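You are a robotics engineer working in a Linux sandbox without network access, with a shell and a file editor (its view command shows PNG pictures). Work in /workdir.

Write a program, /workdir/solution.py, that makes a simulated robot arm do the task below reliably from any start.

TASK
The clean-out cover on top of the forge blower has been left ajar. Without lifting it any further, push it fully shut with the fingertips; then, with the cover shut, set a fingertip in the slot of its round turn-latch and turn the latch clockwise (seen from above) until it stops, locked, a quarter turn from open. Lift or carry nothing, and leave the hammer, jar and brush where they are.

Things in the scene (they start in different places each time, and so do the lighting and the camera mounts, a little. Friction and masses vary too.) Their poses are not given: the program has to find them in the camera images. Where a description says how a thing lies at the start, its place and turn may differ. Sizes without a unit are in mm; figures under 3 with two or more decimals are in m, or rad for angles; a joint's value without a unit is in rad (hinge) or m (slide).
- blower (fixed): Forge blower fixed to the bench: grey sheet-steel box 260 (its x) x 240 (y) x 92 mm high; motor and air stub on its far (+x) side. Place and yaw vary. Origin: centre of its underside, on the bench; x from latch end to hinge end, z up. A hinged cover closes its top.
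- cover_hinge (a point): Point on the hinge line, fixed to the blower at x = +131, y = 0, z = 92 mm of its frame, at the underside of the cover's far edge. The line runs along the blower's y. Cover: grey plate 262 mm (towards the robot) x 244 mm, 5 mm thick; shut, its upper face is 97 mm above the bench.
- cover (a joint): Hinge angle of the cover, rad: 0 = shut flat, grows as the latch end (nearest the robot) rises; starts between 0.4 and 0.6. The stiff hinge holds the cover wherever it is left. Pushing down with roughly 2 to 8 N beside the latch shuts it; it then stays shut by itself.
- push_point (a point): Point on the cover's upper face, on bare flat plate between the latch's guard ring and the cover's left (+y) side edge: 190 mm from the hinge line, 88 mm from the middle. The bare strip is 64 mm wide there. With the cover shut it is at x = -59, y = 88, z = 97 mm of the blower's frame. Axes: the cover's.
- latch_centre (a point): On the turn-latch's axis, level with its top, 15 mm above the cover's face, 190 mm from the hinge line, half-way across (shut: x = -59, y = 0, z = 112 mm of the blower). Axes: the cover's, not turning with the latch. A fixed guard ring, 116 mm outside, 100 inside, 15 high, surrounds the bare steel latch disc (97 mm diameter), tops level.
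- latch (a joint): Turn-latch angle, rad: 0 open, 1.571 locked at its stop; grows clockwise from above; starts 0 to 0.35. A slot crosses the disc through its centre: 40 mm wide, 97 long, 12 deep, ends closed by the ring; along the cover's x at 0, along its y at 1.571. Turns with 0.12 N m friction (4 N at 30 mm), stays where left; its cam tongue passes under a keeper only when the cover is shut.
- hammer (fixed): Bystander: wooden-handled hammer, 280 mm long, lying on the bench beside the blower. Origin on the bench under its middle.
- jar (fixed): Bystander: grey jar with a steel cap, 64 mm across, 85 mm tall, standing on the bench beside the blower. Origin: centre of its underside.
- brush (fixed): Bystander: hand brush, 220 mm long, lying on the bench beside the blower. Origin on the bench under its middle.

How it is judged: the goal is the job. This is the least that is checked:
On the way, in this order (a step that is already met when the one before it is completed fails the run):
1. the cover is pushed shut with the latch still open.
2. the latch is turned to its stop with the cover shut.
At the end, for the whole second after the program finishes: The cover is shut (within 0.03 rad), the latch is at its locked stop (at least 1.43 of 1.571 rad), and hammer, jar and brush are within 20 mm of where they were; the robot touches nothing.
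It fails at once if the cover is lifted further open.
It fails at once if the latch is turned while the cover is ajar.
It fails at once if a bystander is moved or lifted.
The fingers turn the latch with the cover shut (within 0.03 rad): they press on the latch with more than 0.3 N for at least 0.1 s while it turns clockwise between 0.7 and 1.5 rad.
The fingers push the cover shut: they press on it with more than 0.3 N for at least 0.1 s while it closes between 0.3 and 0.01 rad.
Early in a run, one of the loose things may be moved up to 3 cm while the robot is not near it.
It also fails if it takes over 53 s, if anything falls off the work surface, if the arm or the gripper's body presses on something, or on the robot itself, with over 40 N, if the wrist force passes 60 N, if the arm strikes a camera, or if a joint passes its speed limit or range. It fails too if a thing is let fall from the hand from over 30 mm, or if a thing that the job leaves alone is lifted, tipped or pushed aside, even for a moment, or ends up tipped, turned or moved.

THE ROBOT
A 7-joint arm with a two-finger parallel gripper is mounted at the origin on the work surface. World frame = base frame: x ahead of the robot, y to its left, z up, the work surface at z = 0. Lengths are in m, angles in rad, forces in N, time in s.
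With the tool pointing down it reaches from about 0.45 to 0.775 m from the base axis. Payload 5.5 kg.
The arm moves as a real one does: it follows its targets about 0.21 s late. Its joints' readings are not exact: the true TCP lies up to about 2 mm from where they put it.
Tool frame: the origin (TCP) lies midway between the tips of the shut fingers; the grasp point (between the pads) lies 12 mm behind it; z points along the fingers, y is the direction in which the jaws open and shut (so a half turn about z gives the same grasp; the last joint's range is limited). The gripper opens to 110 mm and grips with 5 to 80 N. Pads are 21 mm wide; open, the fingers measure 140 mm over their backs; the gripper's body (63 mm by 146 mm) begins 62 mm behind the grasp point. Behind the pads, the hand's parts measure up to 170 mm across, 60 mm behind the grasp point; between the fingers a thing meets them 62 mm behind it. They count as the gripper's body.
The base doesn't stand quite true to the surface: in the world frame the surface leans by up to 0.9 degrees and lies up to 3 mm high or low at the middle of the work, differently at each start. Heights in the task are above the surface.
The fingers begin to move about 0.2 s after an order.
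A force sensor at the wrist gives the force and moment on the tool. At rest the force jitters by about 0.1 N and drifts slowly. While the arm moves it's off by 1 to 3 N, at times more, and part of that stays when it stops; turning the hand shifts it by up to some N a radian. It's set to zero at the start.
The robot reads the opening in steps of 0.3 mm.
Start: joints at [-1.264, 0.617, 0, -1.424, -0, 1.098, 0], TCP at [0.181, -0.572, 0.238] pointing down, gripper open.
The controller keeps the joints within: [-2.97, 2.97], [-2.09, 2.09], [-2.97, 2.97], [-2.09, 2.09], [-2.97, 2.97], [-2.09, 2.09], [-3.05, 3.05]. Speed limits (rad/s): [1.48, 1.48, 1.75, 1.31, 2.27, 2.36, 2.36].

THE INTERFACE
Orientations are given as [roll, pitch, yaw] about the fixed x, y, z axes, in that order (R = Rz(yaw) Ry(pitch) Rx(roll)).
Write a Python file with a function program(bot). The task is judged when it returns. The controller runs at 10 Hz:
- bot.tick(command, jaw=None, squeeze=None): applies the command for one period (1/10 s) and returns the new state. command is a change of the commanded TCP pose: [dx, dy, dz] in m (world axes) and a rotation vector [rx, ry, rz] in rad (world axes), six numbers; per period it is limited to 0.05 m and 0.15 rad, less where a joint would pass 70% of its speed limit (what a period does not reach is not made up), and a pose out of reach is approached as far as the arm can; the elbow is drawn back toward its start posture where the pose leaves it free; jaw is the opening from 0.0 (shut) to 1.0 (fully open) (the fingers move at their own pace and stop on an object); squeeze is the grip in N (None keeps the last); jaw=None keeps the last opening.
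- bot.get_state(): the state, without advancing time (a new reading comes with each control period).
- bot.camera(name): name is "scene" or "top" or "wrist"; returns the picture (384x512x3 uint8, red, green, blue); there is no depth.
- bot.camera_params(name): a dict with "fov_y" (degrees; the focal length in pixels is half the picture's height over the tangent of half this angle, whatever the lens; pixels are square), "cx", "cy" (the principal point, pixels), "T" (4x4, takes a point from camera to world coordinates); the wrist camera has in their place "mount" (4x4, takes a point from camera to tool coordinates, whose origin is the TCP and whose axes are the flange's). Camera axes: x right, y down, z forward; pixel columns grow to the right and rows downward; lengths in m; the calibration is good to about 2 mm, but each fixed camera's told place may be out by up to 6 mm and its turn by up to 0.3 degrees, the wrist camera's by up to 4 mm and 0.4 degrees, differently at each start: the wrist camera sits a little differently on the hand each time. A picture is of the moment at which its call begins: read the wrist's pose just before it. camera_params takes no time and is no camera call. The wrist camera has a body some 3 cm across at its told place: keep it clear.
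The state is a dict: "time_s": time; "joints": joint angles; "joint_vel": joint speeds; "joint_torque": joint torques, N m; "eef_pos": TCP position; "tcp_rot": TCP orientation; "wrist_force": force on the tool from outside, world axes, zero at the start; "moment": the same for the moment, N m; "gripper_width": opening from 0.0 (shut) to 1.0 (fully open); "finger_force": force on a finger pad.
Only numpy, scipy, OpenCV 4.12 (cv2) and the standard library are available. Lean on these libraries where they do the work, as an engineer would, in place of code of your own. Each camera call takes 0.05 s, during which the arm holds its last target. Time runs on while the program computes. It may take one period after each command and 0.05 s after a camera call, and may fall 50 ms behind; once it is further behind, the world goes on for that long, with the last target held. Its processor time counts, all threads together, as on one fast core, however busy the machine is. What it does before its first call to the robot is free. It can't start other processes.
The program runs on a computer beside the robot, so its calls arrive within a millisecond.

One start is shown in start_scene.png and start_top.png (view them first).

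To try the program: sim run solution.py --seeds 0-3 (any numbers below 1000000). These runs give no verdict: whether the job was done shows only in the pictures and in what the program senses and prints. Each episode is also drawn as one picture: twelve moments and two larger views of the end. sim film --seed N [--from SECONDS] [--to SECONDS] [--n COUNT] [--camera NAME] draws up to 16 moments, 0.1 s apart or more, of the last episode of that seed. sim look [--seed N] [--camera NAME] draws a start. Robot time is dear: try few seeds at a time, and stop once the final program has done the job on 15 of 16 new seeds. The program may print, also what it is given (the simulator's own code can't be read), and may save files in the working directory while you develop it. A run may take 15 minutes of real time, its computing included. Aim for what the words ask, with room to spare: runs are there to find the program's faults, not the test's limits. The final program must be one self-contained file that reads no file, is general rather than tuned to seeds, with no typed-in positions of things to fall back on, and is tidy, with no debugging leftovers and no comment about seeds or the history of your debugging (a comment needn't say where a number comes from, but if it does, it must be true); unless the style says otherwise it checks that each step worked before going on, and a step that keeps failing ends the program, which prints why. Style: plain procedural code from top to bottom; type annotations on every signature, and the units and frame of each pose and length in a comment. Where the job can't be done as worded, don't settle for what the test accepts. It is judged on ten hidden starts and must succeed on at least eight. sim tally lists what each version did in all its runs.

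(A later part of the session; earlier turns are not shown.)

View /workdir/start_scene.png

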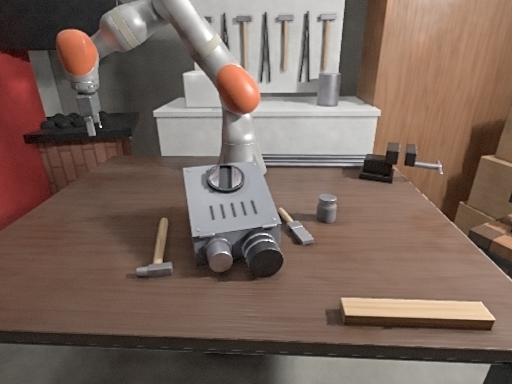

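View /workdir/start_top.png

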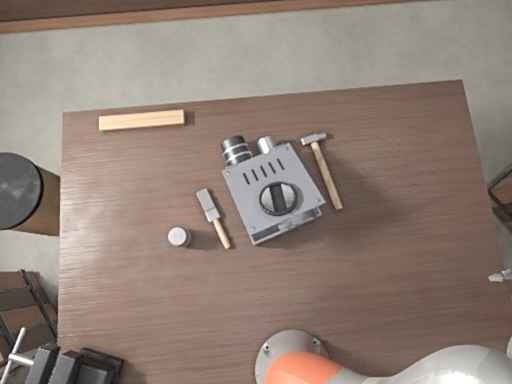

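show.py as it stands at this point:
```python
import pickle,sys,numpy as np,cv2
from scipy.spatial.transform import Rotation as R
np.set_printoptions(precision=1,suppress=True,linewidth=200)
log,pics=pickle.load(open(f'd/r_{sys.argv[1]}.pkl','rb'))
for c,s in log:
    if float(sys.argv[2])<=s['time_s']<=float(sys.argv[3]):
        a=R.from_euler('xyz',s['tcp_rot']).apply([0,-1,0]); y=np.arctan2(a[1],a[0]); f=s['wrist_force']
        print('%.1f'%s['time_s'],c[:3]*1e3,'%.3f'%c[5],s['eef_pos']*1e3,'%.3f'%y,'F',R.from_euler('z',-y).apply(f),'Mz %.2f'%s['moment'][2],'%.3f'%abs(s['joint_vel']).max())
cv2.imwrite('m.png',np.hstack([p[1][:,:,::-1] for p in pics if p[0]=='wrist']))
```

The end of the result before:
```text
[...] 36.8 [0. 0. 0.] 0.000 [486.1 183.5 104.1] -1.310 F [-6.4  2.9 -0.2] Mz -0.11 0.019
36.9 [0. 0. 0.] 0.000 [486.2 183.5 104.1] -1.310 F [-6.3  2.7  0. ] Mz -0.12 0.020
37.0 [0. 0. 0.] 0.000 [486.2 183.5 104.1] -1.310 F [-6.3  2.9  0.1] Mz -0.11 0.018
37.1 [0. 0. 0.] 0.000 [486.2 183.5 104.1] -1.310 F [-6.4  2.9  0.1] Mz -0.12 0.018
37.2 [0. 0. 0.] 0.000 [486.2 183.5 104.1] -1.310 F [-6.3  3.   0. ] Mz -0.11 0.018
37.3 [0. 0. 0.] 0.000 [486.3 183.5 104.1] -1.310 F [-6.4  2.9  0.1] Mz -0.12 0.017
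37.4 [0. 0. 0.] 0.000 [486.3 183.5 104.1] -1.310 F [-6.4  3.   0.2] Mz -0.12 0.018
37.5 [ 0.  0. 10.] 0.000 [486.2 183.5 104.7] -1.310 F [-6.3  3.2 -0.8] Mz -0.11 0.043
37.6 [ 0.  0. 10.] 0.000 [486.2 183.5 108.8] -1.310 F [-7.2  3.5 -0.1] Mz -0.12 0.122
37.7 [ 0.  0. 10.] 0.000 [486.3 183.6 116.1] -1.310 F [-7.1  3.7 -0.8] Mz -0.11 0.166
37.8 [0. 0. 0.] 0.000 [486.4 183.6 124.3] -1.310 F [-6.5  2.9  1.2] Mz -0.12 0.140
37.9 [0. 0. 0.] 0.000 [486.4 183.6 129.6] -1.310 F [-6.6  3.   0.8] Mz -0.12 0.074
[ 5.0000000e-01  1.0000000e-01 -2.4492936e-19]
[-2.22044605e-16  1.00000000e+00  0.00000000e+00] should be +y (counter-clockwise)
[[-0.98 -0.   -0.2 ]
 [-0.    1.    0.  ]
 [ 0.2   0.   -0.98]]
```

```bash
cd /workdir; cat solution.py wrap.txt > dev.py; sim run dev.py --seeds 1,4,7,8 || sim run dev.py --seeds 6-9
```

```text
seed 1: ran (32.44 s, 1.99 s of it while the program computed)
  peaks (forces smoothed over 0.04 s; joint_speed as a share of its limit): {'wrist_N': 13.47, 'joint_speed': 0.51}
  printed:
    cover: pose [0.639 0.309 0.092 0.552 0.41 ], match 0.34
    push: firm stop, +1.8 mm from the shut height
    latch: angle 0.10 rad, match 0.33
    DBG [-0.001  -0.0056 -0.0014 -0.0093  0.    ]
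    latch: angle 0.09 rad, match 0.31
    DBG [ 0.0005 -0.0124 -0.0027 -0.0113  0.    ]
    DBG err [0.0026 0.0039 0.0006] coarse [ 0.002  -0.0067 -0.0021]
    slot: entered
    DBG hand 1.90
    turn: firm stop
    latch: angle 1.57 rad, match 0.32
    DBG [-0.004   0.0026 -0.0016 -0.0004  0.    ]
    done: cover shut, latch locked
    310849
seed 4: ran (32.46 s, 1.81 s of it while the program computed)
  peaks (forces smoothed over 0.04 s; joint_speed as a share of its limit): {'wrist_N': 15.89, 'joint_speed': 0.52}
  printed:
    cover: pose [ 0.753 -0.037  0.092 -0.298  0.606], match 0.40
    push: firm stop, +3.2 mm from the shut height
    latch: angle 0.06 rad, match 0.34
    DBG [ 0.0082  0.0016 -0.005  -0.0035  0.    ]
    latch: angle 0.06 rad, match 0.32
    DBG [ 0.0067  0.0012 -0.0052 -0.0026  0.    ]
    DBG err [ 0.0011 -0.0005  0.0001] coarse [ 0.008   0.0012 -0.0051]
    slot: entered
    DBG hand 1.88
    turn: firm stop
    latch: angle 1.57 rad, match 0.34
    DBG [ 0.0006  0.0013 -0.0048  0.0005  0.    ]
    done: cover shut, latch locked
    307337
seed 7: ran (31.71 s, 1.96 s of it while the program computed)
  peaks (forces smoothed over 0.04 s; joint_speed as a share of its limit): {'wrist_N': 17.68, 'joint_speed': 0.54}
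  printed:
    cover: pose [ 0.646 -0.057  0.092 -0.442  0.519], match 0.40
    push: firm stop, +1.9 mm from the shut height
    latch: angle 0.35 rad, match 0.35
    DBG [ 0.0035  0.0027 -0.0025 -0.0111  0.    ]
    latch: angle 0.35 rad, match 0.32
    DBG [ 0.0013 -0.0001 -0.0028 -0.0111  0.    ]
    DBG err [0.0025 0.0003 0.0001] coarse [ 0.0047  0.0021 -0.0026]
    slot: entered
    DBG hand 1.89
    turn: firm stop
    latch: angle 1.58 rad, match 0.35
    DBG [ 0.0001  0.003  -0.0024  0.003   0.    ]
    done: cover shut, latch locked
    282935
seed 8: ran (32.57 s, 2.12 s of it while the program computed)
  peaks (forces smoothed over 0.04 s; joint_speed as a share of its limit): {'wrist_N': 18.09, 'joint_speed': 0.53}
  printed:
    cover: pose [0.625 0.115 0.092 0.127 0.488], match 0.39
    push: firm stop, +0.6 mm from the shut height
    latch: angle 0.21 rad, match 0.35
    DBG [-0.0033  0.0015 -0.001  -0.0116  0.    ]
    latch: angle 0.21 rad, match 0.32
    DBG [-0.0034 -0.0015 -0.0009 -0.0107  0.    ]
    DBG err [ 0.0016  0.0016 -0.0001] coarse [-0.002   0.0021 -0.001 ]
    slot: entered
    DBG hand 1.89
    turn: firm stop
    latch: angle 1.57 rad, match 0.35
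    DBG [-0.0013  0.0017 -0.001  -0.0002  0.    ]
    done: cover shut, latch locked
    333576
seed 1 drawn, picture: /workdir/pics/film_30_1.png
seed 4 drawn, picture: /workdir/pics/film_30_4.png
seed 7 drawn, picture: /workdir/pics/film_30_7.png
seed 8 drawn, picture: /workdir/pics/film_30_8.png
4 run
```

```bash
cd /workdir; python3 show.py 307337 8 16.5 | cut -c1-110 | awk 'NR%2==0 || NR>55'; python3 show.py 307337 22.5 30.5 | cut -c1-110| awk 'NR%2==0'
```

View /workdir/pics/film_30_4.png

```text
8.2 [-2.6  0.8 -3.1] 0.000 [646.8  92.5 220.8] -1.869 F [ 1.3  4.7 -0.1] Mz -0.03 0.154
8.4 [-2.5  0.8 -3.2] 0.000 [641.6  94.1 214.6] -1.869 F [-0.2  3.5 -0.1] Mz -0.02 0.146
8.6 [-2.3  0.7 -3.4] 0.000 [636.8  95.6 208.3] -1.869 F [1.  5.8 1.1] Mz -0.02 0.137
8.8 [-2.2  0.7 -3.5] 0.000 [632.2  97.  201.6] -1.869 F [0.3 7.  0.5] Mz -0.02 0.128
9.0 [-2.   0.6 -3.6] 0.000 [627.7  98.3 194.7] -1.869 F [0.3 7.5 1.2] Mz -0.01 0.120
9.2 [-1.9  0.6 -3.6] 0.000 [623.6  99.6 187.7] -1.869 F [0.7 6.6 1.7] Mz -0.01 0.111
9.4 [-1.7  0.5 -3.7] 0.000 [619.7 100.8 180.4] -1.869 F [0.8 6.8 1.8] Mz -0.02 0.101
9.6 [-1.6  0.5 -3.8] 0.000 [616.2 101.9 173. ] -1.869 F [1.1 6.7 1.8] Mz -0.02 0.097
9.8 [-1.4  0.4 -3.9] 0.000 [613.  102.9 165.5] -1.869 F [1.2 6.  1.6] Mz -0.00 0.094
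10.0 [-1.2  0.4 -3.9] 0.000 [610.1 103.7 157.8] -1.869 F [1.7 5.9 1.5] Mz -0.01 0.093
10.2 [-1.1  0.3 -4. ] 0.000 [607.5 104.6 149.9] -1.869 F [0.8 5.5 1.3] Mz -0.02 0.090
10.4 [-0.9  0.3 -4. ] 0.000 [605.2 105.2 142. ] -1.869 F [0.5 5.7 0.5] Mz -0.02 0.086
10.6 [-0.7  0.2 -4.1] 0.000 [603.4 105.8 134. ] -1.869 F [1.2 6.3 1.2] Mz -0.01 0.084
10.8 [-0.6  0.2 -4.1] 0.000 [601.8 106.3 125.8] -1.869 F [1.5 5.8 1.1] Mz -0.01 0.080
11.0 [-0.4  0.1 -4.1] 0.000 [600.5 106.7 117.7] -1.869 F [0.7 6.2 2. ] Mz -0.02 0.079
11.2 [-0.   0.  -0.4] 0.000 [599.7 106.9 111.2] -1.869 F [0.9 5.4 1.7] Mz -0.02 0.035
11.4 [-0.   0.  -0.4] 0.000 [599.5 107.  108.9] -1.869 F [0.8 5.1 1.6] Mz -0.02 0.013
11.6 [-0.   0.  -0.4] 0.000 [599.4 107.  107.8] -1.869 F [0.7 5.2 1.6] Mz -0.02 0.008
11.8 [-0.   0.  -0.4] 0.000 [599.3 107.  107. ] -1.869 F [0.4 5.4 1.5] Mz -0.02 0.006
12.0 [-0.   0.  -0.4] 0.000 [599.2 107.1 106.1] -1.869 F [0.7 5.5 2. ] Mz -0.01 0.008
12.2 [-0.   0.  -0.4] 0.000 [599.2 107.1 105.3] -1.869 F [0.6 5.5 1.8] Mz -0.01 0.008
12.4 [-0.   0.  -0.4] 0.000 [599.1 107.1 104.5] -1.869 F [0.7 5.7 1.8] Mz -0.01 0.008
12.6 [-0.   0.  -0.4] 0.000 [599.1 107.1 103.7] -1.869 F [0.6 5.5 1.5] Mz -0.01 0.008
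12.8 [-0.   0.  -0.4] 0.000 [599.  107.1 102.8] -1.869 F [0.5 5.2 1.8] Mz -0.02 0.008
13.0 [-0.   0.  -0.4] 0.000 [599.1 107.1 102.3] -1.869 F [ 2.3  3.8 14.7] Mz 0.03 0.003
13.2 [ 0.  0. 10.] 0.000 [598.7 107.2 106.1] -1.869 F [ 0.8  4.4 -2. ] Mz -0.02 0.094
13.4 [ 0.  0. 10.] 0.000 [598.9 107.2 121.9] -1.869 F [ 0.1  2.2 -0.4] Mz -0.02 0.151
13.6 [0. 0. 0.] 0.000 [599.  107.2 136.4] -1.869 F [0.4 3.8 0.1] Mz -0.02 0.063
13.7 [0. 0. 0.] 0.000 [598.9 107.2 139.1] -1.869 F [0.3 3.4 0.3] Mz -0.03 0.030
13.8 [0. 0. 0.] 0.000 [598.8 107.2 140.2] -1.869 F [ 0.7  3.7 -0.3] Mz -0.02 0.014
13.9 [0. 0. 0.] 0.000 [598.8 107.2 140.7] -1.869 F [ 0.5  4.1 -0.3] Mz -0.03 0.004
14.0 [0. 0. 0.] 0.000 [598.8 107.2 140.9] -1.869 F [ 0.3  3.9 -0.3] Mz -0.03 0.004
14.1 [-1.8 -2.5  1.8] -0.000 [598.7 107.  141.1] -1.869 F [-0.2  4.1 -0.6] Mz -0.03 0.033
14.2 [-5.3 -7.2  5.1] -0.000 [597.7 105.7 142. ] -1.868 F [-1.   4.7 -0.9] Mz -0.03 0.140
14.3 [ -8.3 -10.9   7.9] -0.000 [594.8 101.7 144.9] -1.868 F [-0.2  4.8 -1.2] Mz -0.04 0.316
14.4 [-10.4 -12.9   9.7] -0.000 [589.5  94.4 150.3] -1.868 F [ 0.1  4.1 -0.8] Mz -0.04 0.483
14.5 [-11.4 -13.3  10.3] -0.000 [581.9  84.3 157.9] -1.869 F [1.9 4.6 1.4] Mz -0.03 0.598
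14.6 [-11.  -12.    9.7] -0.000 [572.5  72.5 166.9] -1.869 F [1.3 4.8 0.9] Mz -0.03 0.645
14.7 [-9.1 -9.5  7.9] -0.000 [562.2  60.5 176.4] -1.869 F [0.5 4.4 0.8] Mz -0.03 0.617
14.8 [-6.  -6.   5.1] -0.000 [552.4  49.7 185.1] -1.869 F [2.  3.7 0.4] Mz -0.03 0.520
14.9 [-2.1 -2.1  1.8] -0.000 [544.2  41.2 192. ] -1.869 F [ 1.8  3.5 -0.1] Mz -0.02 0.373
15.0 [0. 0. 0.] 0.000 [538.7  35.8 196.4] -1.869 F [1.1 2.4 0.3] Mz -0.03 0.214
15.1 [0. 0. 0.] 0.000 [535.8  33.  198.7] -1.869 F [1.2 3.1 0. ] Mz -0.02 0.102
15.2 [0. 0. 0.] 0.000 [534.5  31.8 199.7] -1.869 F [ 0.8  3.5 -0.5] Mz -0.03 0.048
15.3 [0. 0. 0.] 0.000 [533.8  31.2 200.1] -1.869 F [0.7 3.8 0.2] Mz -0.04 0.021
15.4 [0. 0. 0.] 0.000 [533.6  31.  200.3] -1.869 F [ 0.7  3.7 -0.2] Mz -0.03 0.009
15.5 [0. 0. 0.] 0.000 [533.5  30.9 200.3] -1.869 F [0.5 3.4 0. ] Mz -0.03 0.004
16.0 [ 0.2 -0.3 -0. ] 0.011 [533.4  30.9 200.4] -1.868 F [ 0.3  3.4 -0.1] Mz -0.03 0.023
16.1 [ 0.6 -1.  -0. ] 0.032 [533.5  30.7 200.4] -1.862 F [0.7 3.  0. ] Mz -0.02 0.107
16.2 [ 0.9 -1.6 -0. ] 0.052 [533.9  30.1 200.4] -1.844 F [ 0.4  3.  -0. ] Mz -0.03 0.247
16.3 [ 1.3 -2.2 -0. ] 0.071 [534.5  29.1 200.4] -1.809 F [ 1.   3.3 -0.2] Mz -0.04 0.412
16.4 [ 1.6 -2.7 -0. ] 0.088 [535.4  27.5 200.4] -1.757 F [ 0.6  4.  -0.5] Mz -0.03 0.586
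16.5 [ 1.8 -3.2 -0. ] 0.102 [536.7  25.4 200.3] -1.687 F [1.1 2.7 0.2] Mz -0.04 0.749
22.7 [ 0.   0.  -0.7] 0.000 [602.1  11.9 110. ] -0.361 F [ 5.7  4.4 -0. ] Mz -0.08 0.015
22.9 [ 0.   0.  -0.7] 0.000 [602.1  11.9 108.6] -0.361 F [5.6 4.1 0. ] Mz -0.09 0.013
23.1 [-0.5 -1.1  0. ] -0.049 [601.9  11.3 107.5] -0.385 F [5.6 4.3 0.2] Mz -0.08 0.231
23.3 [-0.6 -1.   0. ] -0.049 [601.1   9.6 107.2] -0.464 F [5.3 4.8 0.5] Mz -0.08 0.358
23.5 [-0.7 -1.   0. ] -0.049 [600.    7.7 107.2] -0.558 F [5.1 4.7 0.1] Mz -0.07 0.392
23.7 [-0.8 -0.9  0. ] -0.049 [598.8   5.8 107.2] -0.655 F [ 6.   7.3 -0.5] Mz -0.02 0.403
23.9 [-0.9 -0.8  0. ] -0.049 [597.4   4.1 107.2] -0.754 F [ 6.   8.2 -0.6] Mz -0.01 0.408
24.1 [-0.9 -0.7  0. ] -0.049 [595.7   2.4 107.2] -0.852 F [5.6 9.1 0.4] Mz -0.02 0.415
24.3 [-1.  -0.6  0. ] -0.049 [593.9   0.9 107.3] -0.950 F [ 4.7  8.4 -0.8] Mz -0.00 0.418
24.5 [-1.1 -0.5  0. ] -0.049 [591.9  -0.4 107.3] -1.048 F [ 4.9  8.5 -0.4] Mz -0.00 0.425
24.7 [-1.1 -0.4  0. ] -0.049 [589.8  -1.5 107.3] -1.146 F [3.2 8.4 0.2] Mz -0.01 0.429
24.9 [-1.1 -0.3  0. ] -0.049 [587.7  -2.3 107.3] -1.244 F [3.7 7.6 1.3] Mz 0.00 0.433
25.1 [-1.2 -0.2  0. ] -0.049 [585.4  -3.  107.3] -1.343 F [4.  8.1 0.1] Mz 0.01 0.437
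25.3 [-1.2 -0.1  0. ] -0.049 [583.1  -3.4 107.3] -1.441 F [2.2 7.7 0.7] Mz 0.00 0.442
25.5 [-1.2  0.   0. ] -0.049 [580.8  -3.6 107.3] -1.539 F [2.1 7.4 0.6] Mz 0.00 0.448
25.7 [-1.2  0.2  0. ] -0.049 [578.4  -3.6 107.3] -1.637 F [1.6 7.3 0.8] Mz 0.02 0.452
25.9 [-1.1  0.3  0. ] -0.049 [576.1  -3.3 107.3] -1.735 F [1.5 7.3 1.4] Mz 0.02 0.456
26.1 [-1.1  0.4  0. ] -0.049 [573.8  -2.8 107.3] -1.834 F [0.4 7.5 1.7] Mz 0.02 0.459
26.3 [-0.2  0.1  0. ] -0.011 [572.   -2.3 107.4] -1.913 F [0.1 6.9 1.9] Mz 0.02 0.268
26.5 [-0.2  0.1  0. ] -0.011 [571.2  -2.  107.4] -1.950 F [-0.5  6.3  2.1] Mz 0.01 0.167
26.7 [-0.2  0.1  0. ] -0.011 [570.6  -1.8 107.4] -1.975 F [-0.8  6.9  1.6] Mz 0.02 0.144
26.9 [-0.2  0.1  0. ] -0.011 [570.2  -1.6 107.4] -1.997 F [-0.9  6.6  2.2] Mz 0.02 0.139
27.1 [-0.2  0.1  0. ] -0.011 [569.7  -1.4 107.4] -2.019 F [-1.3  6.3  2.3] Mz 0.01 0.136
27.3 [-0.2  0.1  0. ] -0.011 [569.2  -1.1 107.4] -2.041 F [-1.   6.5  2.5] Mz 0.03 0.134
27.5 [-0.2  0.1  0. ] -0.011 [568.8  -0.9 107.4] -2.062 F [-1.1  6.3  2.1] Mz 0.01 0.132
27.7 [-0.2  0.1  0. ] -0.011 [568.3  -0.6 107.4] -2.084 F [-0.8  6.2  2.5] Mz 0.02 0.130
27.9 [-0.2  0.1  0. ] -0.011 [567.9  -0.4 107.4] -2.106 F [-1.2  6.8  2.5] Mz 0.02 0.129
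28.1 [-0.2  0.1  0. ] -0.011 [567.4  -0.1 107.4] -2.128 F [-1.4  5.9  1.9] Mz 0.03 0.129
28.3 [-0.2  0.1  0. ] -0.011 [567.3  -0.1 107.5] -2.149 F [ 0.7 12.4  1. ] Mz 0.13 0.128
28.5 [ 2.1 -1.4  0. ] 0.000 [567.3  -0.3 107.5] -2.171 F [ 2.  16.1  0.2] Mz 0.20 0.100
28.7 [ 0.  0. 10.] 0.000 [568.3  -1.  107.8] -2.180 F [ 0.3  2.4 -0.4] Mz -0.01 0.059
28.9 [ 0.  0. 10.] 0.000 [569.7  -1.8 119.2] -2.181 F [-1.3  2.4 -0.6] Mz -0.02 0.155
29.1 [0. 0. 0.] 0.000 [570.2  -2.  132.7] -2.182 F [-0.   2.7  0.6] Mz -0.01 0.067
29.3 [0. 0. 0.] 0.000 [570.1  -2.1 136.4] -2.182 F [ 0.3  2.4 -0.3] Mz -0.02 0.038
29.5 [0. 0. 0.] 0.000 [570.1  -2.1 137.1] -2.182 F [-0.1  2.5 -0.2] Mz -0.02 0.039
29.7 [-3.   3.9  6.8] 0.034 [569.4  -1.3 138.6] -2.175 F [-0.4  3.4 -1.4] Mz -0.02 0.060
29.9 [-5.4  6.6 12.1] 0.059 [564.7   4.8 149.3] -2.122 F [0.2 3.8 0.5] Mz -0.03 0.243
30.1 [-4.7  5.4 10.3] 0.050 [555.8  16.  169.6] -2.023 F [0.4 3.7 0.4] Mz -0.03 0.331
30.3 [-1.1  1.2  2.4] 0.012 [547.   26.4 189.1] -1.928 F [-0.9  2.6  0.6] Mz -0.02 0.232
30.5 [0. 0. 0.] 0.000 [542.7  31.  198. ] -1.884 F [-0.   3.7 -0. ] Mz -0.02 0.065
```

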